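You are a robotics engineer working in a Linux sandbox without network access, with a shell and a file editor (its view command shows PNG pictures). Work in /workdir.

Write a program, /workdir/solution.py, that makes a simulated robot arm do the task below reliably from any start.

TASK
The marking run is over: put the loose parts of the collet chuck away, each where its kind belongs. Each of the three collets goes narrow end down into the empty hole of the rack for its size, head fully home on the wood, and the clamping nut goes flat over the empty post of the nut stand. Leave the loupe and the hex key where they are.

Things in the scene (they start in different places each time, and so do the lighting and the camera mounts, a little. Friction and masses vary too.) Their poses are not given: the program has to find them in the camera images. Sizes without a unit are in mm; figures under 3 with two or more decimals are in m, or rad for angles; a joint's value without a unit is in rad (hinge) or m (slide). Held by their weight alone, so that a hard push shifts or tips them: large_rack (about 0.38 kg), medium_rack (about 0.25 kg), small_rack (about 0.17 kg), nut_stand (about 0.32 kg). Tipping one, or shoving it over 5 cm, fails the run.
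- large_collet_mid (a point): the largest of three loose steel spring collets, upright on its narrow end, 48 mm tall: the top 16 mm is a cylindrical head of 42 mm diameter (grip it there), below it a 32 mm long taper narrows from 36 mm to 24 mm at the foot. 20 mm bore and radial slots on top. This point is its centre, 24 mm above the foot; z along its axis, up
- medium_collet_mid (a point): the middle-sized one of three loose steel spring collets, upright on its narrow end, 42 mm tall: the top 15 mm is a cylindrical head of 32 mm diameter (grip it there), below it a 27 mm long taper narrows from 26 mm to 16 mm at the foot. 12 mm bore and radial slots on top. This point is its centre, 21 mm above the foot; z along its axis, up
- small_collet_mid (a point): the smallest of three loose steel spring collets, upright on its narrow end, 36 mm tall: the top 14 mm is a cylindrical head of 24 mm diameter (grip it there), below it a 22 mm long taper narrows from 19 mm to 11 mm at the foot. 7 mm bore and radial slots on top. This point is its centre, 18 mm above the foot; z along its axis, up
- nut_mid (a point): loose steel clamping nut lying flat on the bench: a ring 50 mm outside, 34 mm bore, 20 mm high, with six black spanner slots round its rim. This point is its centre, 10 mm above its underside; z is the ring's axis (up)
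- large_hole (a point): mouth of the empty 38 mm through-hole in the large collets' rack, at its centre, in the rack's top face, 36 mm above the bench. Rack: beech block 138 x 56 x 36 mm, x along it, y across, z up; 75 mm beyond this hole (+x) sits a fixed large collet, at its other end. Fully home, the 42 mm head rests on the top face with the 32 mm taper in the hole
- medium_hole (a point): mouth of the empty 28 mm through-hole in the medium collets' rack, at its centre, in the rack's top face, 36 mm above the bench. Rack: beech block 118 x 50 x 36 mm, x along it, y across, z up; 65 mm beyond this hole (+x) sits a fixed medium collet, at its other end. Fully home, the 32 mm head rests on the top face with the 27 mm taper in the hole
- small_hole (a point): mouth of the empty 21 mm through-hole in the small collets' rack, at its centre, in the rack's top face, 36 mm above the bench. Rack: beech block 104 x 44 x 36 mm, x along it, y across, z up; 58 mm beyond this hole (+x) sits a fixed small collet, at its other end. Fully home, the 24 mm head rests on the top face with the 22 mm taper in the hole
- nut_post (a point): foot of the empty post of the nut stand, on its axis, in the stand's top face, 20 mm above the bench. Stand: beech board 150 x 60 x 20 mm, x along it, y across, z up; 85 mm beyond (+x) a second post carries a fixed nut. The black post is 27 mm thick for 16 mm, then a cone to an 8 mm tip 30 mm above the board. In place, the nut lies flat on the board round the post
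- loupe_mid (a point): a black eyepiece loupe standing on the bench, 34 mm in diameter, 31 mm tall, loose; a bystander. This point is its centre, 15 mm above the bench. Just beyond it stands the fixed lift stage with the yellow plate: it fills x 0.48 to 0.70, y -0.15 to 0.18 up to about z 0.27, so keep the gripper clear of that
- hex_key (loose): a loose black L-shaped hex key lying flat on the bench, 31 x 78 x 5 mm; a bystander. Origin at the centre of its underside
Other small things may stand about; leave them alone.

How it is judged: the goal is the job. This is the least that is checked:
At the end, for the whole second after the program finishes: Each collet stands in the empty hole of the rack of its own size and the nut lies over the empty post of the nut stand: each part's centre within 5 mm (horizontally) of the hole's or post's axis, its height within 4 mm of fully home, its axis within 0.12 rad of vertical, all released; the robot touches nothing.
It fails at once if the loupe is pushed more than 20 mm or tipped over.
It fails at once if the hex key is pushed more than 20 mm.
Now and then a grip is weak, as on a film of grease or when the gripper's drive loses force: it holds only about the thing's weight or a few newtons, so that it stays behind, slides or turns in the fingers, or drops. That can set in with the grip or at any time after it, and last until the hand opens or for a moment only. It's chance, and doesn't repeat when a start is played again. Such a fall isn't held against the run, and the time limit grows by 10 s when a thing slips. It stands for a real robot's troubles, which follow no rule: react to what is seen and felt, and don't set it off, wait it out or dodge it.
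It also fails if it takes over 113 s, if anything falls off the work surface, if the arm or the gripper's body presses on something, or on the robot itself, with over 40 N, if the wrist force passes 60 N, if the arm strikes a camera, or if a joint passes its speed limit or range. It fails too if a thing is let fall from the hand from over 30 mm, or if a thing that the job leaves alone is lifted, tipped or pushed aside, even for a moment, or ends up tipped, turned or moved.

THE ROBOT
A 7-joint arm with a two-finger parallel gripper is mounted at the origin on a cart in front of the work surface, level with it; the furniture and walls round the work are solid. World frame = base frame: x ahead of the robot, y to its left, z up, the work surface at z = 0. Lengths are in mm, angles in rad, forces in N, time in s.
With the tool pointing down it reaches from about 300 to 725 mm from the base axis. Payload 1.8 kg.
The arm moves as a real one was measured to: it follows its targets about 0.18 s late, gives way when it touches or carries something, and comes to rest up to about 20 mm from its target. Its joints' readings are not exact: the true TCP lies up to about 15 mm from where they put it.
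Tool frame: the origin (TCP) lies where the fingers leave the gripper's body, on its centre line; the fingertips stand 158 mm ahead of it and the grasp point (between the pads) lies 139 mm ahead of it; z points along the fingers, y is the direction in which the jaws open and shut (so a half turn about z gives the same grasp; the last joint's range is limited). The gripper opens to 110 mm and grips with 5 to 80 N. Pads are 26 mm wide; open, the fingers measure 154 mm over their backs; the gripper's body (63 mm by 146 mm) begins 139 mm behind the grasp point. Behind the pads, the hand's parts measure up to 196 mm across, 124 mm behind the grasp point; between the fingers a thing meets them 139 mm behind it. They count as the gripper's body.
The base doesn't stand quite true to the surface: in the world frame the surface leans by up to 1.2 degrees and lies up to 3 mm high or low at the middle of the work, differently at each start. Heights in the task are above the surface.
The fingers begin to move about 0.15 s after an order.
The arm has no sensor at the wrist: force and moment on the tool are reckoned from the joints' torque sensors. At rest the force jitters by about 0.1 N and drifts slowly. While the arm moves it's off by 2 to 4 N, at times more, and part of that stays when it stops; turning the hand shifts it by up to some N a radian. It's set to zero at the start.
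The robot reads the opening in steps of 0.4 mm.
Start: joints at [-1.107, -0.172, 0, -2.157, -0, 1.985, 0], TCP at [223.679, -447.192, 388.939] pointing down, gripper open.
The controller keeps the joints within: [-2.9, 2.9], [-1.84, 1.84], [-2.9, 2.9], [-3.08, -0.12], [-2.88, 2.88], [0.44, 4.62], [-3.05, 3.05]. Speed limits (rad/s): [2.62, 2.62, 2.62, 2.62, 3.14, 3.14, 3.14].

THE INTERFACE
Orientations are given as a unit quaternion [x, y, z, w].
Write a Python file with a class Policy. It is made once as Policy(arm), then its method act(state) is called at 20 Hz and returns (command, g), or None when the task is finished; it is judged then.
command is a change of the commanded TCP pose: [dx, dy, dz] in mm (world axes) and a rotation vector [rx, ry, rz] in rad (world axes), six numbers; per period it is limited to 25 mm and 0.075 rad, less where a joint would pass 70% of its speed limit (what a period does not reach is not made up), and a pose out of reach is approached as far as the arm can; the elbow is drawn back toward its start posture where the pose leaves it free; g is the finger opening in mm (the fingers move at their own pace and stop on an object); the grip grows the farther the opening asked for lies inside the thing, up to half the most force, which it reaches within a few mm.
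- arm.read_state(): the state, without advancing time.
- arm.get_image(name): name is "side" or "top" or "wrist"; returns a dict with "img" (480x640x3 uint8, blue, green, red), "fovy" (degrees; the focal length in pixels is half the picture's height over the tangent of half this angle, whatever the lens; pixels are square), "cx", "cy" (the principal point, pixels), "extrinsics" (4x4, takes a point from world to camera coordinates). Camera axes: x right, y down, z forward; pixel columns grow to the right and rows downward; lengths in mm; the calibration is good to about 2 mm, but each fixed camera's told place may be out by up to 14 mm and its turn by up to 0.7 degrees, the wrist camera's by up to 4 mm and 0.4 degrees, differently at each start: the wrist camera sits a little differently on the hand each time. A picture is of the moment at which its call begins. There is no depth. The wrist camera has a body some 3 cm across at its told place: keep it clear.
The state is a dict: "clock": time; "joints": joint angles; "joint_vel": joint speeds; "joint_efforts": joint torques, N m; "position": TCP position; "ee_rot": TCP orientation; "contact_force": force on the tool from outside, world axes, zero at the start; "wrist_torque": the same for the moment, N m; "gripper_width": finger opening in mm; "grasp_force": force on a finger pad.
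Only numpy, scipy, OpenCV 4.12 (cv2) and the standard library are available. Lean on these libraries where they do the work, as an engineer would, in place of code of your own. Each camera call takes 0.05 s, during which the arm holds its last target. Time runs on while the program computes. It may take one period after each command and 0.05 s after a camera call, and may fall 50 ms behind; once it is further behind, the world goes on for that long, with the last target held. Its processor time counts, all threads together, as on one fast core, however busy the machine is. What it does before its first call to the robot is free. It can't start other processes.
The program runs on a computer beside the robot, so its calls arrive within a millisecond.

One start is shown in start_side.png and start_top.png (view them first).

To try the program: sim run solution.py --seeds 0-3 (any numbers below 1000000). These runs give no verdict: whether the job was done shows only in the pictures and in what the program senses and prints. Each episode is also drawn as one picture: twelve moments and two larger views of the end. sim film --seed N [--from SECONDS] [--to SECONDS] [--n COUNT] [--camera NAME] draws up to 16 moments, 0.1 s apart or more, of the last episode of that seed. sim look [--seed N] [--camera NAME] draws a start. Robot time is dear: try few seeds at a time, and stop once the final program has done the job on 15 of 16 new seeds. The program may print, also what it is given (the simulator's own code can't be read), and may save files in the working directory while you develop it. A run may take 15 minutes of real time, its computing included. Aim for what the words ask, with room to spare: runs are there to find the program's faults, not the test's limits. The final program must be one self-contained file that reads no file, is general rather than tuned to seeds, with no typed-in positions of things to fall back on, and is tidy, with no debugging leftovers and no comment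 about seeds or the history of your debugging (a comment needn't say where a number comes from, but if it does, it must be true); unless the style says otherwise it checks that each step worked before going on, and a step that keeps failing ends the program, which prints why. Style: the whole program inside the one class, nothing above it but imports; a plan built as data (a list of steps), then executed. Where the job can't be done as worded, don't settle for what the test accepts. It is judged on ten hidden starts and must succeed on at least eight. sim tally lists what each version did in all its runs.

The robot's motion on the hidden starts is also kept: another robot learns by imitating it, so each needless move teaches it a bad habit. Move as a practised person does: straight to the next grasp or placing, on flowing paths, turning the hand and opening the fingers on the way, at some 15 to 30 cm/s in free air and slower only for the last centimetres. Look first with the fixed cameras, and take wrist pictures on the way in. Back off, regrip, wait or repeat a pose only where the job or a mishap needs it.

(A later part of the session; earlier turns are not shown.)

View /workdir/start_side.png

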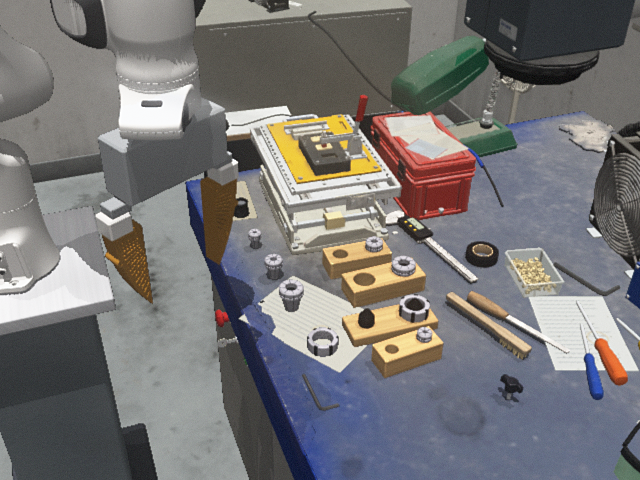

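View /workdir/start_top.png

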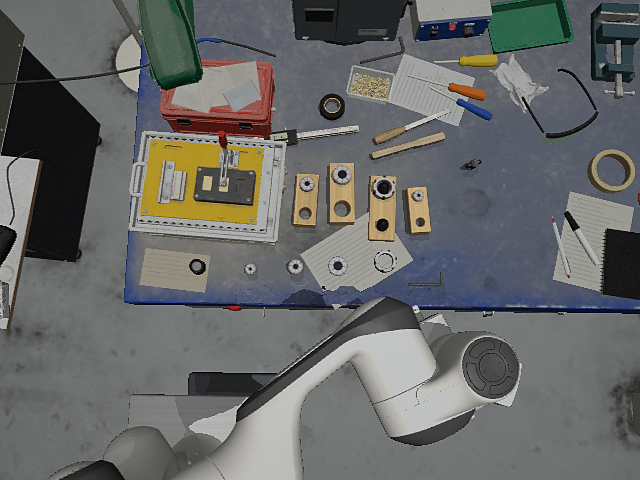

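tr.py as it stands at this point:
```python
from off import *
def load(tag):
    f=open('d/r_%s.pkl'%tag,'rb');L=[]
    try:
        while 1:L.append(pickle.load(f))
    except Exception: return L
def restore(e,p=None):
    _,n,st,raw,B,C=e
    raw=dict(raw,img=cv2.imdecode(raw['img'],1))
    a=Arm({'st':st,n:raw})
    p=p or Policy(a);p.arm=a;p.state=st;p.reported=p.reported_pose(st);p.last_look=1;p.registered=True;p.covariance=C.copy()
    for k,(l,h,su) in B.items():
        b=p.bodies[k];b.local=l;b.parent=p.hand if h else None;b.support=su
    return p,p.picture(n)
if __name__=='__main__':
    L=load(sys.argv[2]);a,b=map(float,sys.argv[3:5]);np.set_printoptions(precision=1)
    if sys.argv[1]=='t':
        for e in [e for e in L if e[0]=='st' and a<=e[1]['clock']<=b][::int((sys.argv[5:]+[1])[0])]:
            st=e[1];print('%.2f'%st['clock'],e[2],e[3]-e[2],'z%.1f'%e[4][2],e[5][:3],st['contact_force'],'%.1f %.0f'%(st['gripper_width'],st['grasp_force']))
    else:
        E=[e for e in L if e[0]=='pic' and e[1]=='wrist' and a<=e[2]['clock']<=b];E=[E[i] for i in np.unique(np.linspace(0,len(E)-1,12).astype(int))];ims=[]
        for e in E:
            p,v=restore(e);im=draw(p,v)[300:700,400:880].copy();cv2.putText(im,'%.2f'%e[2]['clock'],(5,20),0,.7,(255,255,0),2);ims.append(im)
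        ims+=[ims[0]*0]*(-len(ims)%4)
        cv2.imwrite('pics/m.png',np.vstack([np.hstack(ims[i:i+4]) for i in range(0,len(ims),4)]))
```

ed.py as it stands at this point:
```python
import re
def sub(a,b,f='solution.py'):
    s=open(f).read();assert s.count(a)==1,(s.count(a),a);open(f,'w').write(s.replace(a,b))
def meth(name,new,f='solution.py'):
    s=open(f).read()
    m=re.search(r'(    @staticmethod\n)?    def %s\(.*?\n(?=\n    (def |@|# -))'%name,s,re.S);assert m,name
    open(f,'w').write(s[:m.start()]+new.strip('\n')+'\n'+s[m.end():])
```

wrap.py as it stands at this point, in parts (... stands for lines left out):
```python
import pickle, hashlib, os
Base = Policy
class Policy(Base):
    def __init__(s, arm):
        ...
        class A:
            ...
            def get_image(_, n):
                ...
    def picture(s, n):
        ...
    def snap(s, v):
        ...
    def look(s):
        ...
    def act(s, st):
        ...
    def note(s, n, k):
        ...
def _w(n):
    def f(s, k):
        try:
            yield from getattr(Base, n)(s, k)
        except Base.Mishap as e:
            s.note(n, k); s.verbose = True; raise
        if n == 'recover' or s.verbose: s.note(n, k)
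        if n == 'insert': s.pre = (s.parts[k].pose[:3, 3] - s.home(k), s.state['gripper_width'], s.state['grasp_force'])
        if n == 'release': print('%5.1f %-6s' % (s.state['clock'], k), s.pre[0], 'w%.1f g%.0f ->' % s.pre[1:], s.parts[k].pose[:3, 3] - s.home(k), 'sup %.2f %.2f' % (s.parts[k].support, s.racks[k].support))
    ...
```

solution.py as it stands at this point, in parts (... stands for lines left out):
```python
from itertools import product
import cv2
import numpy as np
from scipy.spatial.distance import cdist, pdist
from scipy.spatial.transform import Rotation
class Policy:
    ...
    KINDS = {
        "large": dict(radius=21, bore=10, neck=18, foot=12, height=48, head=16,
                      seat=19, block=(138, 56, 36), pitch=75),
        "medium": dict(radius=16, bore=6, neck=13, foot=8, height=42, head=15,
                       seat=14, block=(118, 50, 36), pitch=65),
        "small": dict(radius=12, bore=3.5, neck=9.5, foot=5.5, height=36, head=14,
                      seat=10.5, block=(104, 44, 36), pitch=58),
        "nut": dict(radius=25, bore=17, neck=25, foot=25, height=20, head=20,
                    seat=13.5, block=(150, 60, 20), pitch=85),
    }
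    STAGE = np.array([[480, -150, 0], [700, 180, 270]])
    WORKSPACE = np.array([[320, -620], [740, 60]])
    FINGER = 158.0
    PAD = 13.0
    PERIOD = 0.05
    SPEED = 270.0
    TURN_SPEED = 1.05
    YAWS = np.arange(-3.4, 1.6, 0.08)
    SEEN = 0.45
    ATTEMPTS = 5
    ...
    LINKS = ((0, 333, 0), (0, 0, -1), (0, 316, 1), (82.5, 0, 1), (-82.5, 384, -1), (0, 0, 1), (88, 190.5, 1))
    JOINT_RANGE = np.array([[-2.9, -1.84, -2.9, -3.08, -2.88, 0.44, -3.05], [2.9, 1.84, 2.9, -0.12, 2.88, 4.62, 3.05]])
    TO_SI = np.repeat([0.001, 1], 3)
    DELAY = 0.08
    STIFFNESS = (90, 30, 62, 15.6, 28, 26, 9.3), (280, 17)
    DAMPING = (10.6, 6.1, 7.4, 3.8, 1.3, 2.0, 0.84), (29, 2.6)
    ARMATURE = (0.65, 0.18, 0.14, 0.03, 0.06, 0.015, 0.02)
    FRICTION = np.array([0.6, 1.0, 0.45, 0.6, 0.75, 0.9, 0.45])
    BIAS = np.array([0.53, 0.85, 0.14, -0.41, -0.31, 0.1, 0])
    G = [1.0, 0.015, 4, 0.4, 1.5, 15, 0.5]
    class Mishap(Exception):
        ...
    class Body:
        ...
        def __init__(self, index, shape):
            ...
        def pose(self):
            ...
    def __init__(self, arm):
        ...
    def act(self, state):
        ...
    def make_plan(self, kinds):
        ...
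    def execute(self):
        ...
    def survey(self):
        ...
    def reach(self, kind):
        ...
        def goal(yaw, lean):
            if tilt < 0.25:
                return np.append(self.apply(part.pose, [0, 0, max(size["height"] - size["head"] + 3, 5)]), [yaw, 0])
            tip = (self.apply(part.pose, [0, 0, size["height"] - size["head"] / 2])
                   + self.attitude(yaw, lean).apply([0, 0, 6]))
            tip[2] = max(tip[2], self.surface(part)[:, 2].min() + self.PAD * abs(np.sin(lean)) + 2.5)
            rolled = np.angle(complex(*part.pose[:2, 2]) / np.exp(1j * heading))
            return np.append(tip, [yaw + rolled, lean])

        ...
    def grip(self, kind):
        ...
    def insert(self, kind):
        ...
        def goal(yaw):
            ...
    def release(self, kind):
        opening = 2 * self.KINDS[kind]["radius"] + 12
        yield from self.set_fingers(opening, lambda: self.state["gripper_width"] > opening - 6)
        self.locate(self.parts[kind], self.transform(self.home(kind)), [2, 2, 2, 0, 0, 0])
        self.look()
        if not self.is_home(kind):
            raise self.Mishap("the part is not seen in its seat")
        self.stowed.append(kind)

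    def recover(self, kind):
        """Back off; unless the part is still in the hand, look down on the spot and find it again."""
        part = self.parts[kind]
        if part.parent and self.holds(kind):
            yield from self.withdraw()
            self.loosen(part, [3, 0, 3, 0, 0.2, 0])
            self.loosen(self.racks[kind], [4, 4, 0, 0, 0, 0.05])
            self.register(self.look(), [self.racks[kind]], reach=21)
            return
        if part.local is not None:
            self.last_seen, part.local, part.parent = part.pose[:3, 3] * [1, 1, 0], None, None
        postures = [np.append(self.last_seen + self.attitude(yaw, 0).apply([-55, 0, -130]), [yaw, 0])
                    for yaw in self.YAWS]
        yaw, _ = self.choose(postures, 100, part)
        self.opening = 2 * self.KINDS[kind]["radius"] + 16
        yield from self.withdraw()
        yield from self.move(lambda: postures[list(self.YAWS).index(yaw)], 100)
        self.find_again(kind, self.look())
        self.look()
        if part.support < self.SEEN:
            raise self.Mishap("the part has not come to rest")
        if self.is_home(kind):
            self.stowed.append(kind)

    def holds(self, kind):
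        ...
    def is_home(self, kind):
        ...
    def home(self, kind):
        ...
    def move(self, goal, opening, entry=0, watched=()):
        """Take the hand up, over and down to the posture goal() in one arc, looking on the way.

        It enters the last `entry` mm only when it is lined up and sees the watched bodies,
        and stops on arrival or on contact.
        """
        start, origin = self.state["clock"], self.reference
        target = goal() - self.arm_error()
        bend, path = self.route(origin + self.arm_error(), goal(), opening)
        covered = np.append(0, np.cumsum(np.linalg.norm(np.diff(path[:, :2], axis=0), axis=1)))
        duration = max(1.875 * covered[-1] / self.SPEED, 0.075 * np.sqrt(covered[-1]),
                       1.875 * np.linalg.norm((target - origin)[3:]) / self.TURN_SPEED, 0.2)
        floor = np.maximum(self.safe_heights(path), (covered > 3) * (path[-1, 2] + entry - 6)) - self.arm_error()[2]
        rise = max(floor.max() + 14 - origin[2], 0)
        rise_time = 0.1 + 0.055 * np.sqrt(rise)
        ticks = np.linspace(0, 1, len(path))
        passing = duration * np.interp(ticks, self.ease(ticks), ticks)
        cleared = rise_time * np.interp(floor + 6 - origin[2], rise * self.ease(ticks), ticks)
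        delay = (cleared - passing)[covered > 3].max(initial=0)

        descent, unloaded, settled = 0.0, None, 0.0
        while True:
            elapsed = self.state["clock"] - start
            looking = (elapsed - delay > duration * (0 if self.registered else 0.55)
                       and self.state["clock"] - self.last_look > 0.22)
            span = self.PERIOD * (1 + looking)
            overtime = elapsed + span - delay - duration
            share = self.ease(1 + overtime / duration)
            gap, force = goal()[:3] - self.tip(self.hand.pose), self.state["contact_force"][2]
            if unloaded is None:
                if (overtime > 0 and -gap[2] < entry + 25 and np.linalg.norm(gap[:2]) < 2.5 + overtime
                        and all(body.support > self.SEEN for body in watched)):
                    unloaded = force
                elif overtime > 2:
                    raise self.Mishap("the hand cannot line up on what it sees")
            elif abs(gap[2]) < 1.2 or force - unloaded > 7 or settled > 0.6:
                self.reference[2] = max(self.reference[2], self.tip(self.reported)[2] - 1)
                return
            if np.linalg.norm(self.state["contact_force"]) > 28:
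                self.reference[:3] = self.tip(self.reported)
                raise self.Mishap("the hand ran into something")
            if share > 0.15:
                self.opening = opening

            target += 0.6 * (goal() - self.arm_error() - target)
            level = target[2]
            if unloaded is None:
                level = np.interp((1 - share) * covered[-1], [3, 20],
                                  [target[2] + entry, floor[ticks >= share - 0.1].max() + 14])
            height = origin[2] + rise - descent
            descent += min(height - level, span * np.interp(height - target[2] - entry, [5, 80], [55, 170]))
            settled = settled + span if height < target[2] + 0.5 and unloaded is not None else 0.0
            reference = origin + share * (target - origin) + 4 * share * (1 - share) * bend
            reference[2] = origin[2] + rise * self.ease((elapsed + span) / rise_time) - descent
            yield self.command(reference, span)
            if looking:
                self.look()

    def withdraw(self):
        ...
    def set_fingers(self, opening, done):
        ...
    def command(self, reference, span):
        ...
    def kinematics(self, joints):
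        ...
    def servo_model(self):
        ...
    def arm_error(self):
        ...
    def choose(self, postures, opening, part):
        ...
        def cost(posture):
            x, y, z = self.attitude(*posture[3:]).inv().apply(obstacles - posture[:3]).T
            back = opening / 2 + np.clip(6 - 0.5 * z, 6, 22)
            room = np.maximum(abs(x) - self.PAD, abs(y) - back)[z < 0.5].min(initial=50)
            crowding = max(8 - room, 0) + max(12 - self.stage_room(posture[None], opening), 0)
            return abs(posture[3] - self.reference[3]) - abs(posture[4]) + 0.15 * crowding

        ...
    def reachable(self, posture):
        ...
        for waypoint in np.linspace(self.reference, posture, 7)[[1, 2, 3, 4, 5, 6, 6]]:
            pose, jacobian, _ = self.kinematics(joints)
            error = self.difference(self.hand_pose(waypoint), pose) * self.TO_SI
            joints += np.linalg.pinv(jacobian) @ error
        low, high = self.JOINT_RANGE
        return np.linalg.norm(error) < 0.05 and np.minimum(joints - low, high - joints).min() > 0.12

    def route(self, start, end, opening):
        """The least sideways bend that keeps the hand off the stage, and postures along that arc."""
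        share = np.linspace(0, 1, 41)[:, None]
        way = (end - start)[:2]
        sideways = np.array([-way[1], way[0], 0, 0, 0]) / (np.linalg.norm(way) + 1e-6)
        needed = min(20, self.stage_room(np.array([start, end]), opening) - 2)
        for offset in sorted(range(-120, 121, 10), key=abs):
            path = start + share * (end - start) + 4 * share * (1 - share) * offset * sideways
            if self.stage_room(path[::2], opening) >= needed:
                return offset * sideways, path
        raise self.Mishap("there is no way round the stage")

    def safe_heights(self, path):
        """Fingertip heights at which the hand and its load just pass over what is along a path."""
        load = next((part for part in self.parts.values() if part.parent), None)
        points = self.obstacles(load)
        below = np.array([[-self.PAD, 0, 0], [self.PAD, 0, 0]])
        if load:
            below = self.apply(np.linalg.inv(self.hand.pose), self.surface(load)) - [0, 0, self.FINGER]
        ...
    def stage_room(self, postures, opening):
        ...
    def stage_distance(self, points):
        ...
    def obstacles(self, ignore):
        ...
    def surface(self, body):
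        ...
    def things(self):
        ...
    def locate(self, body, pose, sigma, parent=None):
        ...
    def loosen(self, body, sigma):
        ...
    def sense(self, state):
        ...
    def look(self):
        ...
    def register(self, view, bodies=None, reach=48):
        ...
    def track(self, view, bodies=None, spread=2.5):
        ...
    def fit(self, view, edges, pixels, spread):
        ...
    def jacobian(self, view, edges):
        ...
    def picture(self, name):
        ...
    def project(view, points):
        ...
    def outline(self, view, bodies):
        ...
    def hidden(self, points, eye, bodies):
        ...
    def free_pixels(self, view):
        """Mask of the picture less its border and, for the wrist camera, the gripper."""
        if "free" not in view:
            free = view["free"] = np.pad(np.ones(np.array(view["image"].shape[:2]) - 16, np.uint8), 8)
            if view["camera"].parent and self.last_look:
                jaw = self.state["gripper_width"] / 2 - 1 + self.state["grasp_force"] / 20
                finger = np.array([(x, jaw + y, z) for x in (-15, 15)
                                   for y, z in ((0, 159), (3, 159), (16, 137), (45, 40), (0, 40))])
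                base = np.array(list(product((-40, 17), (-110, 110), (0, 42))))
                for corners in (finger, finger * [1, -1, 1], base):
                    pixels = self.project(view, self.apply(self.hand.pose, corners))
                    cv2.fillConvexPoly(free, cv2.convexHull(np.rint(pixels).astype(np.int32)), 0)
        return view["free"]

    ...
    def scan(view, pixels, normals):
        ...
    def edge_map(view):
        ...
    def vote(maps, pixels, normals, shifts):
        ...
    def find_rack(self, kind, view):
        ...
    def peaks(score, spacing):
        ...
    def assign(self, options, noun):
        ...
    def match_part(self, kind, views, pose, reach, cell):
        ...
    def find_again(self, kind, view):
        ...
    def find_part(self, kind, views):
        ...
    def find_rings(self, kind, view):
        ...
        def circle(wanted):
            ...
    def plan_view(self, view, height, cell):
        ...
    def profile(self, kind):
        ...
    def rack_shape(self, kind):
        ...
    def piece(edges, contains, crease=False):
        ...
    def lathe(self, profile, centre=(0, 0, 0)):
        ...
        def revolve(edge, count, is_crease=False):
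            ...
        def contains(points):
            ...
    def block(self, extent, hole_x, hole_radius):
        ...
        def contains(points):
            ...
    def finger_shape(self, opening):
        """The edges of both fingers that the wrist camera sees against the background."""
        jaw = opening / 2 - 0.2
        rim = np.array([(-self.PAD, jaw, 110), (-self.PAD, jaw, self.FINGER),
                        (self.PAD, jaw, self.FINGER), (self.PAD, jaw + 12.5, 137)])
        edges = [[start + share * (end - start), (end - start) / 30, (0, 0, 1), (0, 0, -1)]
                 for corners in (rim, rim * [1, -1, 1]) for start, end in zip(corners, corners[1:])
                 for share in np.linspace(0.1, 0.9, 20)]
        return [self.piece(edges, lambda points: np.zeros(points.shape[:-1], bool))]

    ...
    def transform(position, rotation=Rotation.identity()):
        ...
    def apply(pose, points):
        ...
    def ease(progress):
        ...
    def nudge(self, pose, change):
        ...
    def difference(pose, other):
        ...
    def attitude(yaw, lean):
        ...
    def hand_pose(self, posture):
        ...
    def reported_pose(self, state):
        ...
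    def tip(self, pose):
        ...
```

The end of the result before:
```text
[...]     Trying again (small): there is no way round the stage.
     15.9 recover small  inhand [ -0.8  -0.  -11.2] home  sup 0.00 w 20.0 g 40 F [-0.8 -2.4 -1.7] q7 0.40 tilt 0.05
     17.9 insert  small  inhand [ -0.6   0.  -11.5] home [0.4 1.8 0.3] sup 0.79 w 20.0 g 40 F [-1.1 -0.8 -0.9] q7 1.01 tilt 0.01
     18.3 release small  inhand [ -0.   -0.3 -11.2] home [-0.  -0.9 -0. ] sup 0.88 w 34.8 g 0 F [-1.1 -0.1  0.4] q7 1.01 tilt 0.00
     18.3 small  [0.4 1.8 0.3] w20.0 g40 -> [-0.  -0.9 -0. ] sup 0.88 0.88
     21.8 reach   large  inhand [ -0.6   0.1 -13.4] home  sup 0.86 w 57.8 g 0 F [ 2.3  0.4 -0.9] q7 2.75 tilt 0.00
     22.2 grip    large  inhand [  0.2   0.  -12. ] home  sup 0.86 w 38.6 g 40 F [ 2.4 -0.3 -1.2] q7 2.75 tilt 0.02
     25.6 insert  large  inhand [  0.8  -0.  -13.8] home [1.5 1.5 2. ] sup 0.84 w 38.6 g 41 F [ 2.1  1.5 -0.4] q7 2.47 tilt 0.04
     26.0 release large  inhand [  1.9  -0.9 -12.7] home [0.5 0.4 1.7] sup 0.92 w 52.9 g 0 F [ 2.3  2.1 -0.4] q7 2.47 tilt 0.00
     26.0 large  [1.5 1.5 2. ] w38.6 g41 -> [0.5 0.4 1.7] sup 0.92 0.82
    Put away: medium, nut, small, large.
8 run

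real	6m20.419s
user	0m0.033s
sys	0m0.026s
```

```bash
cd /workdir; export OPENBLAS_NUM_THREADS=1; python3 tr.py t 9f5544 22.3 23.5;python3 tr.py t 46d753 23.4 24.6; python3 tr.py p 9f5544 22.2 24; cp pics/m.png pics/m2.png; python3 tr.py p 46d753 23.3 25; python3 -c "
import cv2,numpy as np;cv2.imwrite('pics/m.png',np.vstack([cv2.imread('pics/m2.png'),cv2.imread('pics/m.png')]))"
cat > sup.py <<'E'
from tr import *
for e in load(sys.argv[1]):
    if e[0]=='pic' and e[2]['clock']>float(sys.argv[2]):
        B=e[4];k=sys.argv[3];print('%.2f'%e[2]['clock'],np.array([v[2] for v in B.values()][5:]),B[k+' rack'][0][:2,3],'%.3f'%B[k+' rack'][0][1,0],B[k][0][:3,3])
E
python3 sup.py 9f5544 20.8 small; python3 sup.py 46d753 22 medium
```

View /workdir/pics/m.png

```text
22.31 [ 574.6 -222.8   68.6] [-1.5 -0.6 -0.8] z65.9 [ 5.4 -3.2  0.9] [ 0.1 -1.9 -0.1] 20.0 40
22.36 [ 574.9 -222.8   67.3] [-0.9 -0.7  0.2] z65.6 [ 5.4 -3.2  1.1] [ 0.5 -2.2  0.3] 20.0 40
22.41 [ 575.1 -222.7   65.4] [-0.7 -0.8  2. ] z65.5 [ 5.4 -3.1  1.2] [ 1.1 -2.3  0.9] 20.0 40
22.46 [ 575.2 -222.7   60. ] [-0.9 -0.8  7.3] z65.3 [ 5.4 -3.   1.2] [ 0.6 -2.5  1.1] 20.0 40
22.56 [ 575.2 -222.7   57.6] [-0.9 -0.7  7.5] z63.1 [ 5.4 -3.   1.2] [-0.1 -1.4  1. ] 20.0 40
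22.61 [ 575.2 -222.7   55.1] [-0.6 -0.7  7.8] z60.9 [ 5.5 -3.   1.1] [ 0.9 -1.6  0.8] 20.0 40
22.66 [ 575.2 -222.7   52.6] [-0.3 -0.7  7.7] z58.2 [ 5.5 -2.9  1.1] [1.4 0.  0.1] 20.0 40
22.71 [ 575.2 -222.7   50. ] [-0.1 -0.6  7.4] z55.3 [ 5.5 -2.9  1. ] [ 2.  -1.  -0.4] 20.0 40
22.76 [ 575.2 -222.8   44.9] [ 0.  -0.5  9.4] z52.3 [ 5.5 -2.8  1. ] [ 0.6 -2.  -0.1] 20.0 40
22.86 [ 575.3 -222.7   43.4] [ 0.1 -0.4  4.5] z45.5 [ 5.5 -2.8  1.1] [ 1.3 -1.9 -0.8] 20.0 40
22.91 [ 575.3 -222.6   42.4] [ 0.1 -0.4  2.5] z42.6 [ 5.5 -2.8  1.2] [ 0.2 -2.6  0.6] 20.0 40
22.96 [ 575.4 -222.5   41.9] [ 0.1 -0.3  0.6] z40.1 [ 5.5 -2.8  1.3] [-0.8 -2.8  2.5] 20.0 42
23.01 [ 575.4 -222.5   41.6] [ 0.3 -0.5  0.5] z39.7 [ 5.4 -2.7  1.4] [-3.4 -1.4  7.7] 20.0 45
23.06 [ 575.5 -222.4   41.4] [ 0.7 -0.7  1.5] z40.5 [ 5.4 -2.7  1.3] [-0.8 -2.1  1.4] 20.0 40
23.11 [ 575.5 -222.4   41.3] [ 0.9 -0.8  1.8] z40.7 [ 5.3 -2.7  1.2] [-0.4 -2.4  0.8] 20.0 40
23.16 [ 575.5 -222.4   41.2] [ 0.8 -0.8  1.8] z40.6 [ 5.2 -2.6  1.1] [-0.4 -2.1  0.8] 20.0 40
23.21 [ 575.5 -222.4   41.2] [ 0.8 -0.7  1.6] z40.4 [ 5.2 -2.5  1. ] [-0.1 -2.1  0.8] 20.0 40
23.26 [ 575.5 -222.4   41.2] [ 0.5 -0.6  1.3] z40.1 [ 5.1 -2.5  0.9] [-1.1 -2.2  2.2] 22.7 3
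23.31 [ 575.5 -222.4   41.2] [ 0.4 -0.6  1.2] z40.0 [ 5.1 -2.5  0.8] [-1.6 -2.5  3.4] 27.2 2
23.41 [ 575.5 -222.4   41.2] [ 0.5 -0.6  1.4] z40.6 [ 5.1 -2.4  0.7] [-1.4 -2.2  1.5] 34.8 1
23.46 [ 575.5 -222.4   41.8] [ 0.5 -0.6  0.8] z40.6 [ 5.  -2.4  0.6] [-1.9 -2.1  1.7] 35.5 1
23.43 [ 575.4 -314.7   42.8] [-0.8  0.3  6.3] z49.0 [ 5.4 -1.1  0.6] [-0.5 10.7 -0.7] 28.4 40
23.48 [ 575.4 -314.7   40.8] [-0.6  0.2  4.8] z45.6 [ 5.5 -1.1  0.7] [ 0.1 10.1 -0.5] 28.4 40
23.53 [ 575.4 -314.7   39.5] [-0.5  0.2  2.8] z42.2 [ 5.5 -1.1  0.8] [-0.   9.1 -1.8] 28.4 40
23.58 [ 575.4 -314.7   38.7] [-0.4  0.2  0.8] z39.4 [ 5.5 -1.1  1. ] [-0.5 10.3  4.3] 28.4 44
23.63 [ 575.4 -314.8   37.9] [-0.1  0.1  1.4] z39.3 [ 5.5 -1.1  1.1] [-2.9 11.1  5. ] 28.4 44
23.73 [ 575.5 -314.8   37.8] [ 0.6 -0.4  3.2] z40.6 [ 5.5 -1.1  1. ] [-0.5 10.3 -0.5] 28.4 40
23.78 [ 575.6 -314.8   37.6] [ 0.7 -0.5  3.2] z40.5 [ 5.4 -1.   0.8] [-0.3 10.7 -0.7] 28.4 40
23.83 [ 575.7 -314.7   37.5] [ 0.4 -0.4  2.8] z40.1 [ 5.4 -1.   0.6] [-0.4 10.4 -0.7] 28.4 40
23.88 [ 575.8 -314.7   37.5] [ 0.3 -0.3  2.3] z39.5 [ 5.3 -1.   0.4] [-0.6 10.4  1.7] 28.4 41
23.93 [ 575.9 -314.7   37.4] [ 0.3 -0.4  2.2] z39.3 [ 5.3 -0.9  0.1] [-1.2 10.3  3.4] 28.4 42
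24.03 [ 576.  -314.7   37.4] [ 0.2 -0.4  2.3] z39.4 [ 5.2 -0.9 -0.1] [-1.2 10.2  2.9] 28.4 42
24.08 [ 576.1 -314.7   37.3] [ 0.2 -0.4  2.4] z39.4 [ 5.2 -0.9 -0.2] [-1.  10.2  2.9] 28.4 42
24.13 [ 576.1 -314.8   37.5] [ 0.1 -0.3  2.2] z39.4 [ 5.2 -0.9 -0.4] [-0.9 10.2  2.9] 28.4 42
24.18 [ 576.2 -314.8   37.9] [ 0.1 -0.3  1.8] z39.4 [ 5.2 -0.8 -0.6] [-1.1 10.1  2.9] 28.4 42
24.23 [ 576.2 -314.8   38.2] [ 0.  -0.3  1.5] z39.4 [ 5.2 -0.8 -0.7] [-1.1 10.1  2.8] 28.4 42
24.28 [ 576.2 -314.8   38.4] [ 0.1 -0.3  1.4] z39.5 [ 5.2 -0.8 -0.9] [-1.  10.4  2.1] 28.4 41
24.33 [ 576.2 -314.8   38.5] [ 0.1 -0.3  1.3] z39.5 [ 5.1 -0.8 -1. ] [-0.9 10.1  2. ] 28.4 41
24.38 [ 576.2 -314.8   38.6] [0.1 0.1 1.1] z39.4 [ 5.1 -0.8 -1.1] [-1.6 11.   2.5] 31.0 4
24.43 [ 576.2 -314.8   38.6] [0.4 0.7 1.1] z39.5 [ 5.1 -0.8 -1.2] [-0.7 10.2  3.8] 35.2 2
24.53 [ 576.2 -314.8   38.7] [1.2 1.9 1.3] z39.7 [ 5.  -1.  -1.3] [-0.2 11.1  3.5] 42.7 1
24.58 [ 576.2 -314.8   39.4] [1.2 2.  0.6] z39.7 [ 4.9 -1.1 -1.4] [ 0.1 11.1  4.2] 43.5 1
21.01 [0.   1.   1.   0.86 0.62 0.   0.   0.  ] [ 598.49 -219.23] -0.042 [ -1.49   0.01 183.77]
21.31 [0.75 0.97 0.95 0.85 0.68 0.   0.   0.  ] [ 598.51 -219.25] -0.042 [ -1.54  -0.   183.72]
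21.61 [0.91 0.91 0.97 0.87 0.76 0.   0.73 0.59] [ 598.57 -219.27] -0.043 [ -1.53   0.01 183.52]
21.91 [0.81 0.89 0.87 0.9  0.68 0.83 0.   0.73] [ 598.76 -219.05] -0.045 [ -1.62   0.01 183.33]
22.21 [0.87 0.91 0.82 0.93 0.61 0.83 0.   0.  ] [ 598.63 -219.1 ] -0.045 [ -1.58   0.06 183.25]
22.51 [0.91 0.91 0.87 0.92 0.59 0.87 0.   0.  ] [ 598.55 -219.2 ] -0.045 [ -1.69   0.08 183.02]
22.81 [0.67 0.88 0.7  0.9  0.74 0.86 0.   0.  ] [ 598.56 -219.25] -0.044 [ -1.4    0.08 182.76]
23.36 [0.8  0.89 0.68 0.86 0.73 0.54 0.   0.  ] [ 597.51 -219.04] -0.040 [ 571.91 -219.     13.13]
22.18 [0.94 0.93 0.86 0.   0.91 1.   0.2  0.4 ] [ 607.54 -306.88] -0.030 [ -1.65   0.02 187.08]
22.48 [0.91 0.78 0.89 0.63 0.92 0.94 0.76 0.81] [ 607.38 -307.16] -0.030 [ -1.89   0.04 187.11]
22.78 [0.94 0.93 0.86 0.82 0.92 0.95 0.9  0.94] [ 607.37 -307.25] -0.030 [ -1.68   0.07 186.82]
23.08 [0.95 0.95 0.84 0.84 0.92 0.93 0.91 0.93] [ 607.25 -307.31] -0.030 [ -1.83   0.08 186.83]
23.38 [0.96 0.93 0.82 0.83 0.88 0.95 0.86 0.95] [ 607.14 -307.3 ] -0.031 [ -1.5    0.08 186.44]
23.68 [0.95 0.92 0.86 0.79 0.87 0.93 0.81 0.94] [ 607.35 -307.47] -0.030 [ -1.14   0.09 186.03]
23.98 [0.97 0.92 0.89 0.89 0.83 0.92 0.83 1.  ] [ 607.49 -307.57] -0.029 [ -0.86   0.1  185.7 ]
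24.48 [0.94 0.93 0.85 0.27 0.86 0.94 0.82 0.97] [ 607.35 -306.81] -0.028 [ 575.72 -308.87    9.11]
```

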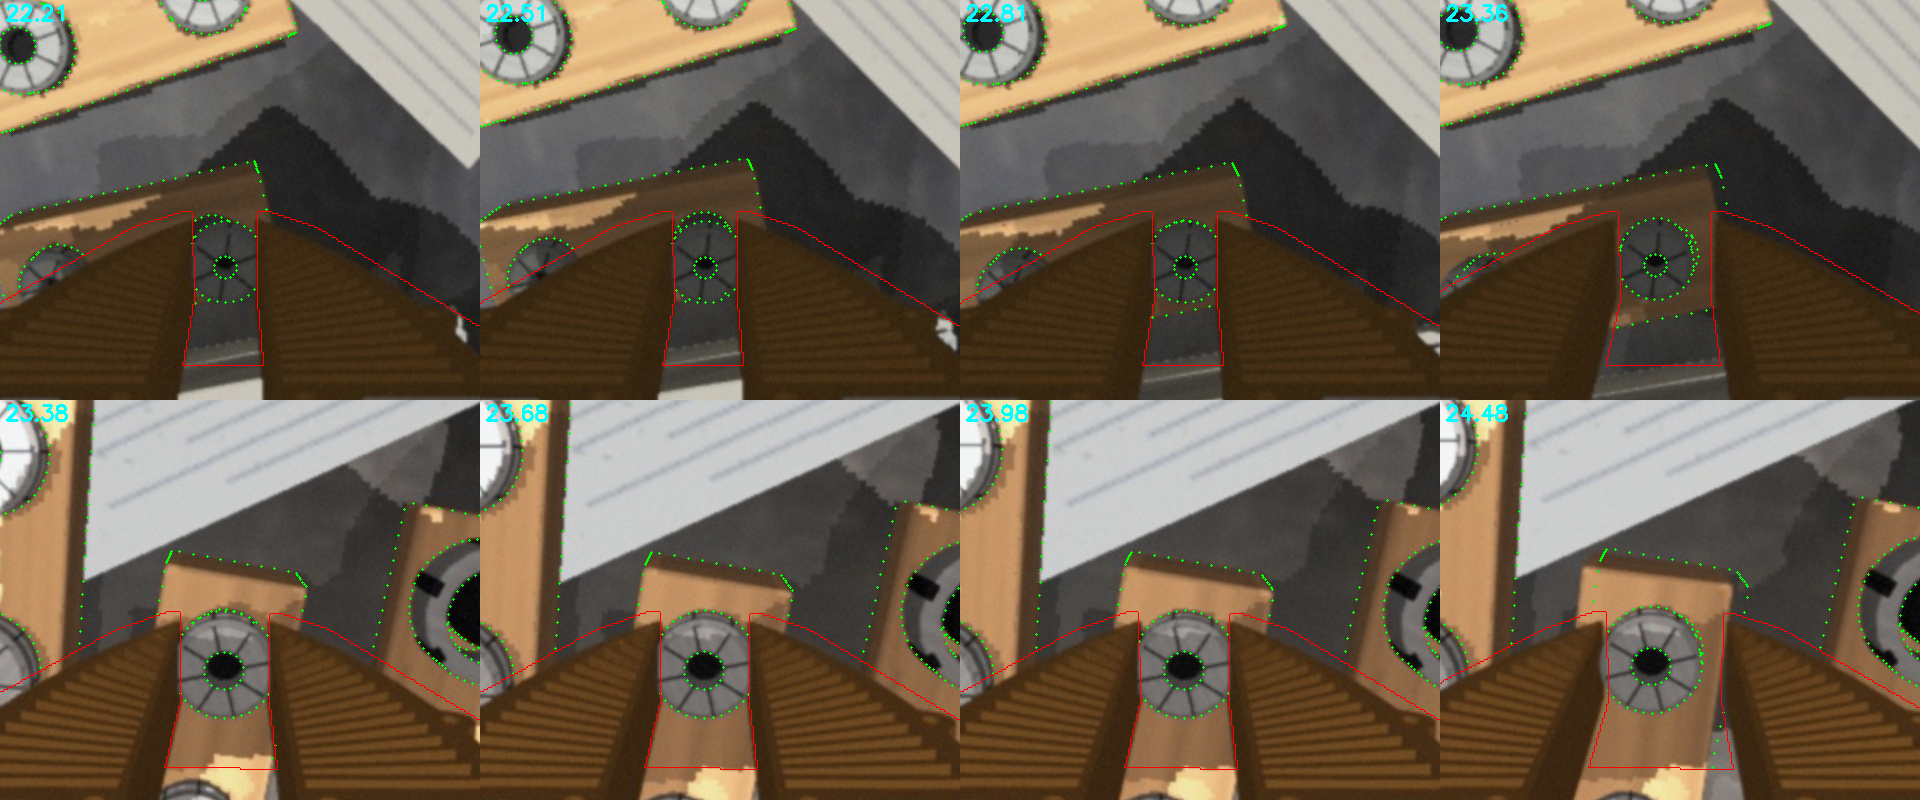

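```bash
cd /workdir; export OPENBLAS_NUM_THREADS=1; cat > e6.py <<'E'
from ed import *
sub('''        rim = np.array([(-self.PAD, jaw, 110), (-self.PAD, jaw, self.FINGER),
                        (self.PAD, jaw, self.FINGER), (self.PAD, jaw + 12.5, 137)])''','''        rim = np.array([(-self.PAD, jaw, 108), (-self.PAD, jaw, 155.5),
                        (self.PAD, jaw, 155.5), (self.PAD, jaw + 12.5, 134.5)])''')
sub("((0, 159), (3, 159), (16, 137), (45, 40), (0, 40))","((0, 157), (3, 157), (16, 135), (45, 38), (0, 38))")
sub('''max(size["height"] - size["head"] + 3, 5)''','''max(size["height"] - size["head"] + 3.5, 5)''')
meth('route','''
    def route(self, start, end, opening):
        """The least sideways bend that keeps the hand off the stage, and postures along that arc."""
        share = np.linspace(0, 1, 41)[:, None]
        way = (end - start)[:2]
        sideways = np.array([-way[1], way[0], 0, 0, 0]) / (np.linalg.norm(way) + 1e-6)
        paths = {offset: start + share * (end - start) + 4 * share * (1 - share) * offset * sideways
                 for offset in range(-120, 121, 10)}
        rooms = {offset: self.stage_room(path[::2], opening) for offset, path in paths.items()}
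        best = min(paths, key=lambda offset: abs(offset) + 8 * max(18 - rooms[offset], 0))
        if rooms[best] < -10:
            raise self.Mishap("there is no way round the stage")
        return best * sideways, paths[best]
''')
sub('''            return abs(posture[3] - self.reference[3]) - abs(posture[4]) + 0.15 * crowding
''','''            turning = abs(posture[3] - self.reference[3]) + 0.4 * abs(posture[3] + np.pi / 2)
            return turning + 0.15 * crowding - abs(posture[4])
''')
sub('''                if (overtime > 0 and -gap[2] < entry + 25 and np.linalg.norm(gap[:2]) < 2.5 + overtime
''','''                if (share > 0.99 and -gap[2] < entry + 30 and np.linalg.norm(gap[:2]) < 4
''')
sub("elif abs(gap[2]) < 1.2 or force - unloaded > 7 or settled > 0.6:","elif abs(gap[2]) < 1.5 or force - unloaded > (3.5 if gap[2] > -3 else 7) or settled > 0.6:")
sub('''        self.look()
        if not self.is_home''','''        self.loosen(self.racks[kind], [1, 1, 0, 0, 0, 0.01])
        self.look()
        if not self.is_home''')
sub("    def note(","""    def route(s, a, b, o):
        r = super().route(a, b, o); room = s.stage_room(r[1], o)
        if room < 12: print('      room %.0f bend %.0f yaw %.2f->%.2f' % (room, np.linalg.norm(r[0]), a[3], b[3]))
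        return r
    def note(""",'wrap.py')
sub("s.pre = (s.parts[k].pose[:3, 3] - s.home(k),","s.pre = (s.apply(s.parts[k].pose, [0, 0, s.KINDS[k]['height']]) - [0, 0, s.KINDS[k]['height']] - s.home(k),",'wrap.py')
E
python3 e6.py; cat > inj.py <<'E'

Logged = Policy
class Policy(Logged):
    dropped = 0
    def insert(s, k):
        rg = np.random.default_rng(int(s.tag, 16) + SALT); which = rg.integers(0, 4); when = rg.uniform(.4, 1.5)
        t0 = s.state['clock']; n = 0
        for c, g in super().insert(k):
            if len(s.stowed) == which and s.dropped < 3 and s.state['clock'] - t0 > when:
                if not s.dropped: print('%5.1f DROP' % s.state['clock'], k, s.parts[k].pose[:3, 3])
                s.dropped += 1; g = 2 * s.KINDS[k]['radius'] + 1.5
            yield c, g
E
cat > go.sh <<'E'
if [ -n "$2" ]; then (cat solution.py wrap.py inj.py; echo "SALT=$2") > devdrop.py; F=devdrop.py; else cat solution.py wrap.py > dev.py; F=dev.py; fi
sim run $F --seeds $1 | grep -v -E "printed:" | sed 's/(forces smoothed.*limit)//; s/of it while the program computed/cpu/'
E
time bash go.sh 7-12 0
```

```text
seed 7: ran (31.67 s, 1.12 s cpu)
  peaks : {'wrist_N': 4.58, 'joint_speed': 0.45}
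    tag 9f5544
      5.6 nut    [-0.5  0.9 -0. ] w46.9 g40 -> [-1.8 -0.6 -0.3] sup 0.86 0.76
     10.3 medium [-1.1 -0.3  0.6] w28.4 g40 -> [ 0.1 -0.4  0.2] sup 0.85 0.91
     13.3 DROP large [ 469.9 -271.8   65.8]
     13.7 insert  large  inhand [ -0.   -0.1 -12. ] home [-18.5  33.   58.7] sup 0.16 w 32.1 g 0 F [-0.7 -1.8  0. ] q7 0.55 tilt 0.03
    Trying again (large): the part slipped out of the fingers.
     16.1 recover large  inhand [ 38.9  64.3 103.9] home  sup 0.77 w 100.2 g 0 F [-1.2 -0.6  0.8] q7 0.60 tilt 1.31
     19.3 reach   large  inhand [  6.1  -1.1 -12.3] home  sup 0.81 w 57.8 g 0 F [-0.4 -3.5 -0.9] q7 0.89 tilt 1.30
     19.6 grip    large  inhand [  6.9  -0.  -11.5] home  sup 0.81 w 38.6 g 40 F [-1.1 -3.4 -2.5] q7 0.89 tilt 1.30
     22.5 insert  large  inhand [  7.1  -0.1 -13.6] home [-3.3 -2.4  9.1] sup 0.80 w 38.6 g 40 F [ 1.  -3.2 -3.3] q7 2.18 tilt 0.05
     22.9 release large  inhand [ 0.1  2.4 -7.2] home [-0.2 -0.6  1.8] sup 0.86 w 52.9 g 0 F [ 1.5 -2.2 -0.7] q7 2.19 tilt 0.00
     22.9 large  [-0.8 -1.6  9. ] w38.6 g40 -> [-0.2 -0.6  1.8] sup 0.86 0.89
          room 12 bend 70 yaw -2.44->-2.92
     26.2 reach   small  inhand [ -1.    1.7 -11.4] home  sup 0.67 w 40.1 g 0 F [-3.4 -3.7 -0.8] q7 2.68 tilt 0.00
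     26.5 grip    small  inhand [ 0.6 -0.  -9.3] home  sup 0.67 w 20.0 g 41 F [-2.6 -3.4 -0.5] q7 2.68 tilt 0.01
          room 10 bend 60 yaw -2.92->-1.72
     29.3 insert  small  inhand [ 0.4 -0.2 -9.5] home [0.9 0.3 0.6] sup 0.69 w 20.0 g 40 F [-1.4 -1.2  5.4] q7 1.40 tilt 0.02
     29.7 release small  inhand [ 0.5  0.5 -9.4] home [ 0.2 -0.6  0.7] sup 0.88 w 34.8 g 0 F [ 0.5 -1.6  0.1] q7 1.40 tilt 0.00
     29.7 small  [ 1.3 -0.5  0.6] w20.0 g40 -> [ 0.2 -0.6  0.7] sup 0.88 0.92
    Put away: nut, medium, large, small.
seed 8: ran (30.29 s, 0.49 s cpu)
  peaks : {'wrist_N': 6.14, 'joint_speed': 0.5}
    tag 46d753
      4.2 DROP nut [ 492.3 -308.7   61.6]
      4.6 insert  nut    inhand [ -0.3  -0.  -15.4] home [-11.3 -15.   43.6] sup 0.07 w 40.1 g 0 F [-0.2  2.5  0.5] q7 0.88 tilt 0.05
    Trying again (nut): the part slipped out of the fingers.
          room -5 bend 0 yaw -1.31->-1.48
      6.7 recover nut    inhand [103.   26.3 108.1] home  sup 0.74 w 100.2 g 0 F [-1.2  2.3 -1. ] q7 1.17 tilt 0.03
          room -7 bend 0 yaw -1.48->-1.16
      8.2 reach   nut    inhand [ -0.9   0.3 -13.9] home  sup 0.79 w 66.2 g 0 F [ 0.8  0.8 -0.8] q7 0.67 tilt 0.01
      8.6 grip    nut    inhand [ -0.9   0.  -14.8] home  sup 0.79 w 46.1 g 40 F [-0.4  0.7 -0.5] q7 0.67 tilt 0.02
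     10.4 insert  nut    inhand [ -1.    0.  -14.7] home [-0.7  0.4  0.4] sup 0.87 w 46.1 g 40 F [-0.4  1.2 -2.4] q7 0.94 tilt 0.04
     10.8 release nut    inhand [ -1.4   0.1 -14.4] home [-0.2 -0.7 -0.3] sup 0.86 w 60.9 g 0 F [-0.1  1.5  0.4] q7 0.94 tilt 0.00
     10.8 nut    [-0.6 -0.4  0.4] w46.1 g40 -> [-0.2 -0.7 -0.3] sup 0.86 0.78
     12.6 reach   small  inhand [ -0.7  -0.3 -11. ] home  sup 0.90 w 40.1 g 0 F [ 0.2  1.2 -0.3] q7 0.69 tilt 0.00
     12.9 grip    small  inhand [ -0.9   0.  -10.5] home  sup 0.90 w 20.0 g 40 F [-0.1  2.1  0.1] q7 0.69 tilt 0.00
     15.1 insert  small  inhand [ -1.1  -0.  -10.3] home [-0.3  1.5  0.7] sup 0.74 w 20.0 g 40 F [-0.9  1.4  0.9] q7 0.53 tilt 0.03
     15.5 release small  inhand [-0.8  0.7 -9.8] home [ 0.7 -0.1  0.5] sup 0.88 w 34.8 g 0 F [-0.6  2.4 -0.1] q7 0.53 tilt 0.00
     15.5 small  [-0.7  0.4  0.6] w20.0 g40 -> [ 0.7 -0.1  0.5] sup 0.88 0.94
     17.9 reach   large  inhand [  0.1  -0.1 -11.2] home  sup 0.86 w 57.8 g 0 F [ 0.5  1.6 -0.7] q7 0.86 tilt 0.00
     18.3 grip    large  inhand [ -0.3   0.  -12.3] home  sup 0.86 w 38.6 g 40 F [ 1.1  2.5 -1.6] q7 0.86 tilt 0.00
     20.8 insert  large  inhand [  0.5   0.  -14.2] home [0.  1.  1.2] sup 0.86 w 36.3 g 40 F [-1.   2.5 -2.3] q7 0.64 tilt 0.04
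     21.2 release large  inhand [  0.4   0.3 -14.2] home [-0.2 -1.1  0.8] sup 0.91 w 52.9 g 0 F [-1.7  1.9  0.2] q7 0.64 tilt 0.00
     21.2 large  [-0.1 -1.1  1.2] w36.3 g40 -> [-0.2 -1.1  0.8] sup 0.91 0.94
     24.7 reach   medium inhand [ -0.4  -0.3 -11. ] home  sup 0.93 w 48.0 g 0 F [ 0.4 10.3  0.3] q7 2.82 tilt 0.00
     25.0 grip    medium inhand [ -0.4   0.  -10.9] home  sup 0.93 w 27.6 g 24 F [ 1.8 11.7 -0.4] q7 2.82 tilt 0.03
     27.9 insert  medium inhand [  0.4   0.1 -13.1] home [0.2 0.8 1.3] sup 0.82 w 25.7 g 40 F [ 0.6 10.4 -0.6] q7 2.58 tilt 0.04
     28.3 release medium inhand [  0.9   0.5 -13.3] home [-0.7 -0.7  1.1] sup 0.93 w 42.7 g 0 F [ 0.3 11.3  1.2] q7 2.58 tilt 0.00
     28.3 medium [-0.7 -0.6  1.3] w25.7 g40 -> [-0.7 -0.7  1.1] sup 0.93 0.86
    Put away: nut, small, large, medium.
seed 9: ran (37.08 s, 0.83 s cpu)
  peaks : {'wrist_N': 7.98, 'joint_speed': 0.5}
    tag 752991
      6.0 large  [-0.5 -1.9  1.4] w38.6 g40 -> [-0.3 -1.4  1.3] sup 0.92 0.92
      9.7 DROP small [ 517.1 -455.3   47.9]
     10.1 insert  small  inhand [ -0.7   0.  -11.1] home [ 0.2  1.8 20.1] sup 0.41 w 14.0 g 0 F [-1.8 -0.8 -2.2] q7 0.47 tilt 0.03
    Trying again (small): the part slipped out of the fingers.
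     12.5 recover small  inhand [56.1  4.2 80.3] home  sup 0.84 w 100.2 g 0 F [-0.8 -1.9 -2.1] q7 0.53 tilt 0.01
          room 10 bend 0 yaw -1.24->-1.96
     14.6 reach   medium inhand [ -0.6  -1.2 -12.1] home  sup 0.72 w 48.0 g 0 F [-1.5 -2.8 -1. ] q7 1.55 tilt 0.00
     14.9 grip    medium inhand [ -0.6  -0.  -11.7] home  sup 0.72 w 28.4 g 40 F [-2.  -2.3 -1.7] q7 1.55 tilt 0.02
          room 8 bend 0 yaw -1.96->-1.96
     17.0 insert  medium inhand [ -0.1   0.2 -12.5] home [-0.   1.8  1.5] sup 0.91 w 28.4 g 40 F [-2.1 -3.7 -2.8] q7 1.44 tilt 0.05
     17.4 release medium inhand [  0.1   0.4 -12.6] home [-1.4 -1.   0.7] sup 0.98 w 42.7 g 0 F [-1.9 -3.6 -1.3] q7 1.44 tilt 0.00
     17.4 medium [-0.6 -0.4  1.4] w28.4 g40 -> [-1.4 -1.   0.7] sup 0.98 0.96
     21.4 reach   nut    inhand [-0.6 -0.4  4.4] home  sup 0.41 w 66.2 g 0 F [-5.5 -1.8 -2.1] q7 2.82 tilt 0.00
    Trying again (nut): the hand cannot line up on what it sees.
     26.5 recover nut    inhand [ 60.3   0.4 107.8] home  sup 0.82 w 100.2 g 0 F [-0.3  2.  -1.5] q7 0.48 tilt 0.04
          room 11 bend 60 yaw -0.60->-3.08
     31.3 reach   nut    inhand [ -2.3  -0.8 -15.2] home  sup 0.66 w 66.2 g 0 F [-6.  -0.7 -1.9] q7 2.83 tilt 0.03
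     31.6 grip    nut    inhand [ -1.5   0.  -15.6] home  sup 0.66 w 46.9 g 40 F [-7.3 -1.2 -2. ] q7 2.83 tilt 0.04
          room 12 bend 40 yaw -3.08->-3.08
     34.7 insert  nut    inhand [ -1.2   0.  -17. ] home [0.1 0.9 2.5] sup 0.89 w 46.9 g 40 F [-7.6  1.1 12.8] q7 2.41 tilt 0.04
     35.1 release nut    inhand [ -1.9   0.1 -16.6] home [ 1.8 -0.3  1.5] sup 0.82 w 60.9 g 0 F [-3.6 -2.4 -2.5] q7 2.41 tilt 0.00
     35.1 nut    [0.1 0.1 2.5] w46.9 g40 -> [ 1.8 -0.3  1.5] sup 0.82 0.83
    Put away: large, small, medium, nut.
seed 10: ran (28.09 s, 0.44 s cpu)
  peaks : {'wrist_N': 4.78, 'joint_speed': 0.45}
    tag be4cfc
      5.1 medium [-0.6  0.7  1. ] w28.4 g40 -> [-0.6 -1.1  0.8] sup 0.88 0.97
      8.5 DROP nut [ 489.9 -415.9   62.9]
      8.9 insert  nut    inhand [  0.4  -0.1 -11.8] home [-0.4  2.1 35.3] sup 0.70 w 40.1 g 0 F [-1.8 -1.3 -0.4] q7 0.40 tilt 0.04
    Trying again (nut): the part slipped out of the fingers.
     10.9 recover nut    inhand [59.1  4.3 90.3] home  sup 0.77 w 100.2 g 0 F [-1.1 -0.5  1.7] q7 0.43 tilt 0.04
     12.3 reach   nut    inhand [ -0.5   0.4 -14. ] home  sup 0.83 w 66.2 g 0 F [-0.6 -1.6 -1.2] q7 0.39 tilt 0.03
     12.6 grip    nut    inhand [ -0.3   0.  -15.2] home  sup 0.83 w 46.5 g 40 F [ 0.  -1.9  0.5] q7 0.39 tilt 0.03
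     13.7 insert  nut    inhand [ -0.9  -0.1 -13.9] home [-0.4  1.3  0.1] sup 0.94 w 46.5 g 40 F [-1.4  0.1 -1.4] q7 0.40 tilt 0.02
     14.1 release nut    inhand [ -0.8  -0.2 -13.4] home [ 0.2 -0.1 -0.2] sup 0.88 w 60.9 g 0 F [-0.5 -0.4  1.3] q7 0.40 tilt 0.00
     14.1 nut    [-0.8  1.1  0.1] w46.5 g40 -> [ 0.2 -0.1 -0.2] sup 0.88 0.77
     16.8 reach   small  inhand [-0.7  0.1 -9.7] home  sup 0.84 w 40.1 g 0 F [-0.7  0.8  1.4] q7 1.21 tilt 0.00
     17.1 grip    small  inhand [ -1.3  -0.  -10.2] home  sup 0.84 w 20.0 g 40 F [-1.1  0.7  1.6] q7 1.21 tilt 0.01
          room 12 bend 0 yaw -1.64->-1.64
     19.1 insert  small  inhand [ -1.1  -0.1 -10.4] home [-0.2  1.9  0.9] sup 0.67 w 18.9 g 25 F [-0.4  1.  -1.5] q7 1.26 tilt 0.04
     19.5 release small  inhand [ -0.9   0.1 -10.5] home [-0.4 -0.8 -0.1] sup 0.86 w 34.8 g 0 F [-0.9  1.   0.6] q7 1.26 tilt 0.00
     19.5 small  [-0.4  0.4  0.8] w18.9 g25 -> [-0.4 -0.8 -0.1] sup 0.86 0.89
     22.5 reach   large  inhand [ -0.   -0.4 -12.9] home  sup 0.86 w 57.8 g 0 F [3.6 1.  0.4] q7 2.74 tilt 0.00
     22.9 grip    large  inhand [  0.2   0.  -12.1] home  sup 0.86 w 37.8 g 27 F [ 1.6  0.7 -0.8] q7 2.74 tilt 0.02
          room 12 bend 60 yaw -3.00->-3.00
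     25.7 insert  large  inhand [  0.7   0.  -13.1] home [0.  1.1 1.5] sup 0.72 w 36.3 g 40 F [ 2.2  2.2 -2.3] q7 2.47 tilt 0.04
     26.1 release large  inhand [  1.    0.3 -12.7] home [ 0.6 -0.6  1.3] sup 0.89 w 52.9 g 0 F [ 1.7  1.9 -0.4] q7 2.47 tilt 0.00
     26.1 large  [-0.6 -0.5  1.5] w36.3 g40 -> [ 0.6 -0.6  1.3] sup 0.89 0.89
    Put away: medium, nut, small, large.
seed 11: ran (24.07 s, 0.47 s cpu)
  peaks : {'wrist_N': 7.0, 'joint_speed': 0.44}
    tag f26c62
      4.2 DROP nut [ 506.8 -470.6   53.7]
      4.7 insert  nut    inhand [ -0.1  -0.1 -16.9] home [-0.4  0.8 29.8] sup 0.23 w 40.1 g 0 F [ 1.1 -0.7  1.7] q7 0.42 tilt 0.05
    Trying again (nut): the part slipped out of the fingers.
      6.8 recover nut    inhand [52.3 -0.9 91.2] home  sup 0.89 w 100.2 g 0 F [-1.  -0.  -0.7] q7 0.44 tilt 0.02
      8.5 reach   small  inhand [-0.6  1.1 -9.8] home  sup 0.94 w 40.1 g 0 F [-0.8 -0.6  0.1] q7 0.56 tilt 0.00
      8.8 grip    small  inhand [-2.  -0.  -9.7] home  sup 0.94 w 19.7 g 41 F [-1.3 -0.2 -0.7] q7 0.56 tilt 0.00
     10.7 insert  small  inhand [-1.9  0.1 -9.8] home [-0.5  1.3  0. ] sup 0.74 w 19.7 g 40 F [ 0.4 -1.8 -0. ] q7 0.64 tilt 0.04
     11.1 release small  inhand [-2.4 -0.3 -9.4] home [ 0.5 -0.7  0. ] sup 0.86 w 34.8 g 0 F [ 0.7 -2.4  0.6] q7 0.64 tilt 0.00
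     11.1 small  [-0.4 -0.2 -0. ] w19.7 g40 -> [ 0.5 -0.7  0. ] sup 0.86 0.98
     12.8 reach   medium inhand [ -0.5  -0.2 -11.1] home  sup 0.88 w 48.0 g 0 F [ 0.2 -0.9 -0.3] q7 1.03 tilt 0.00
     13.1 grip    medium inhand [ -0.5   0.  -11.7] home  sup 0.88 w 28.4 g 40 F [-0.4  0.7 -0.6] q7 1.03 tilt 0.01
     15.0 insert  medium inhand [ -0.9  -0.1 -10.9] home [-1.3  2.7  1.4] sup 0.80 w 28.4 g 40 F [-0.3  0.1  0.2] q7 1.08 tilt 0.06
     15.4 release medium inhand [ -0.9   0.3 -11.6] home [-0.7 -0.8  0.7] sup 0.92 w 42.7 g 0 F [-0.6 -0.2  1.8] q7 1.08 tilt 0.00
     15.4 medium [-0.7  0.1  1.3] w28.4 g40 -> [-0.7 -0.8  0.7] sup 0.92 0.91
          room 10 bend 50 yaw -1.48->-2.92
     18.4 reach   large  inhand [  0.2  -0.7 -13.7] home  sup 0.96 w 57.8 g 0 F [-0.6  1.6  0.4] q7 2.66 tilt 0.00
     18.7 grip    large  inhand [  0.3  -0.  -12.7] home  sup 0.96 w 38.6 g 40 F [-0.5  2.6 -1. ] q7 2.66 tilt 0.04
          room 10 bend 30 yaw -2.92->-2.92
     21.7 insert  large  inhand [  1.1   0.2 -15.1] home [-1.2  1.8  2.3] sup 0.97 w 38.6 g 40 F [-3.6  4.6  5.2] q7 2.30 tilt 0.04
     22.1 release large  inhand [  1.4   0.6 -14.8] home [ 1.  -0.3  1.4] sup 0.99 w 52.9 g 0 F [-2.   3.3  0.9] q7 2.30 tilt 0.00
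     22.1 large  [-0.2  0.1  2.2] w38.6 g40 -> [ 1.  -0.3  1.4] sup 0.99 0.92
    Put away: nut, small, medium, large.
seed 12: ran (34.28 s, 1.43 s cpu)
  peaks : {'wrist_N': 10.25, 'joint_speed': 0.5}
    tag 86e274
      5.2 large  [-1.8 -0.6  1.2] w38.6 g40 -> [-0.6 -1.1  0.7] sup 0.87 0.93
      9.8 medium [-0.4 -0.2  0.7] w28.0 g40 -> [-0.6 -0.9  0.2] sup 0.92 0.88
          room 12 bend 0 yaw -1.40->-1.80
     12.8 DROP small [ 487.5 -363.1   63.6]
     13.2 insert  small  inhand [ 1.6 -0.  -9.4] home [-4.6 25.1 38.8] sup 0.50 w 14.0 g 0 F [-2.8  1.5  1.2] q7 1.03 tilt 0.07
    Trying again (small): the part slipped out of the fingers.
     15.4 recover small  inhand [  9.3   4.6 113.2] home  sup 0.82 w 100.2 g 0 F [-1.6  0.5 -0.5] q7 1.13 tilt 1.30
     17.6 reach   small  inhand [-8.7  1.  -8.9] home  sup 0.85 w 40.1 g 1 F [-3.2 -0.6  0.5] q7 1.82 tilt 1.30
     18.0 grip    small  inhand [-6.5  0.  -8.9] home  sup 0.85 w 20.0 g 40 F [-2.9  0.1  1.4] q7 1.82 tilt 1.30
     21.2 insert  small  inhand [-6.4  0.  -8.2] home [-4.1  8.9  9. ] sup 0.69 w 20.0 g 40 F [-0.8  1.3 -0.7] q7 1.08 tilt 0.06
     21.6 release small  inhand [  6.3  -6.5 -11.3] home [ 2.9 -1.9 -1.2] sup 0.40 w 34.8 g 0 F [-1.1  1.5  0.6] q7 1.10 tilt 0.00
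    Trying again (small): the part is not seen in its seat.
     25.3 recover small  inhand [50.9  6.9 78.8] home  sup 0.86 w 100.2 g 0 F [-0.9  2.4  1.1] q7 1.37 tilt 0.00
     28.6 reach   nut    inhand [ -1.6  -1.9 -15. ] home  sup 0.76 w 66.2 g 0 F [0.9 2.2 1.1] q7 2.62 tilt 0.00
     28.9 grip    nut    inhand [  0.2  -0.  -14.5] home  sup 0.76 w 46.5 g 40 F [-0.1  3.7 -0.6] q7 2.62 tilt 0.04
     31.9 insert  nut    inhand [  1.2   0.  -17.9] home [1.9 2.  2.4] sup 0.74 w 46.5 g 40 F [-1.6  2.6  1.9] q7 2.38 tilt 0.04
     32.3 release nut    inhand [  0.2   0.7 -16.6] home [2.2 1.3 0.8] sup 0.84 w 60.9 g 0 F [-1.4  2.3  0.9] q7 2.38 tilt 0.00
     32.3 nut    [2.2 1.2 2.4] w46.5 g40 -> [2.2 1.3 0.8] sup 0.84 0.76
    Put away: large, medium, small, nut.
seed 7 drawn, picture: /workdir/pics/film_43_7.png
seed 8 drawn, picture: /workdir/pics/film_43_8.png
seed 9 drawn, picture: /workdir/pics/film_43_9.png
seed 10 drawn, picture: /workdir/pics/film_43_10.png
seed 11 drawn, picture: /workdir/pics/film_43_11.png
seed 12 drawn, picture: /workdir/pics/film_43_12.png
6 run

real	5m46.843s
user	0m0.043s
sys	0m0.020s
```

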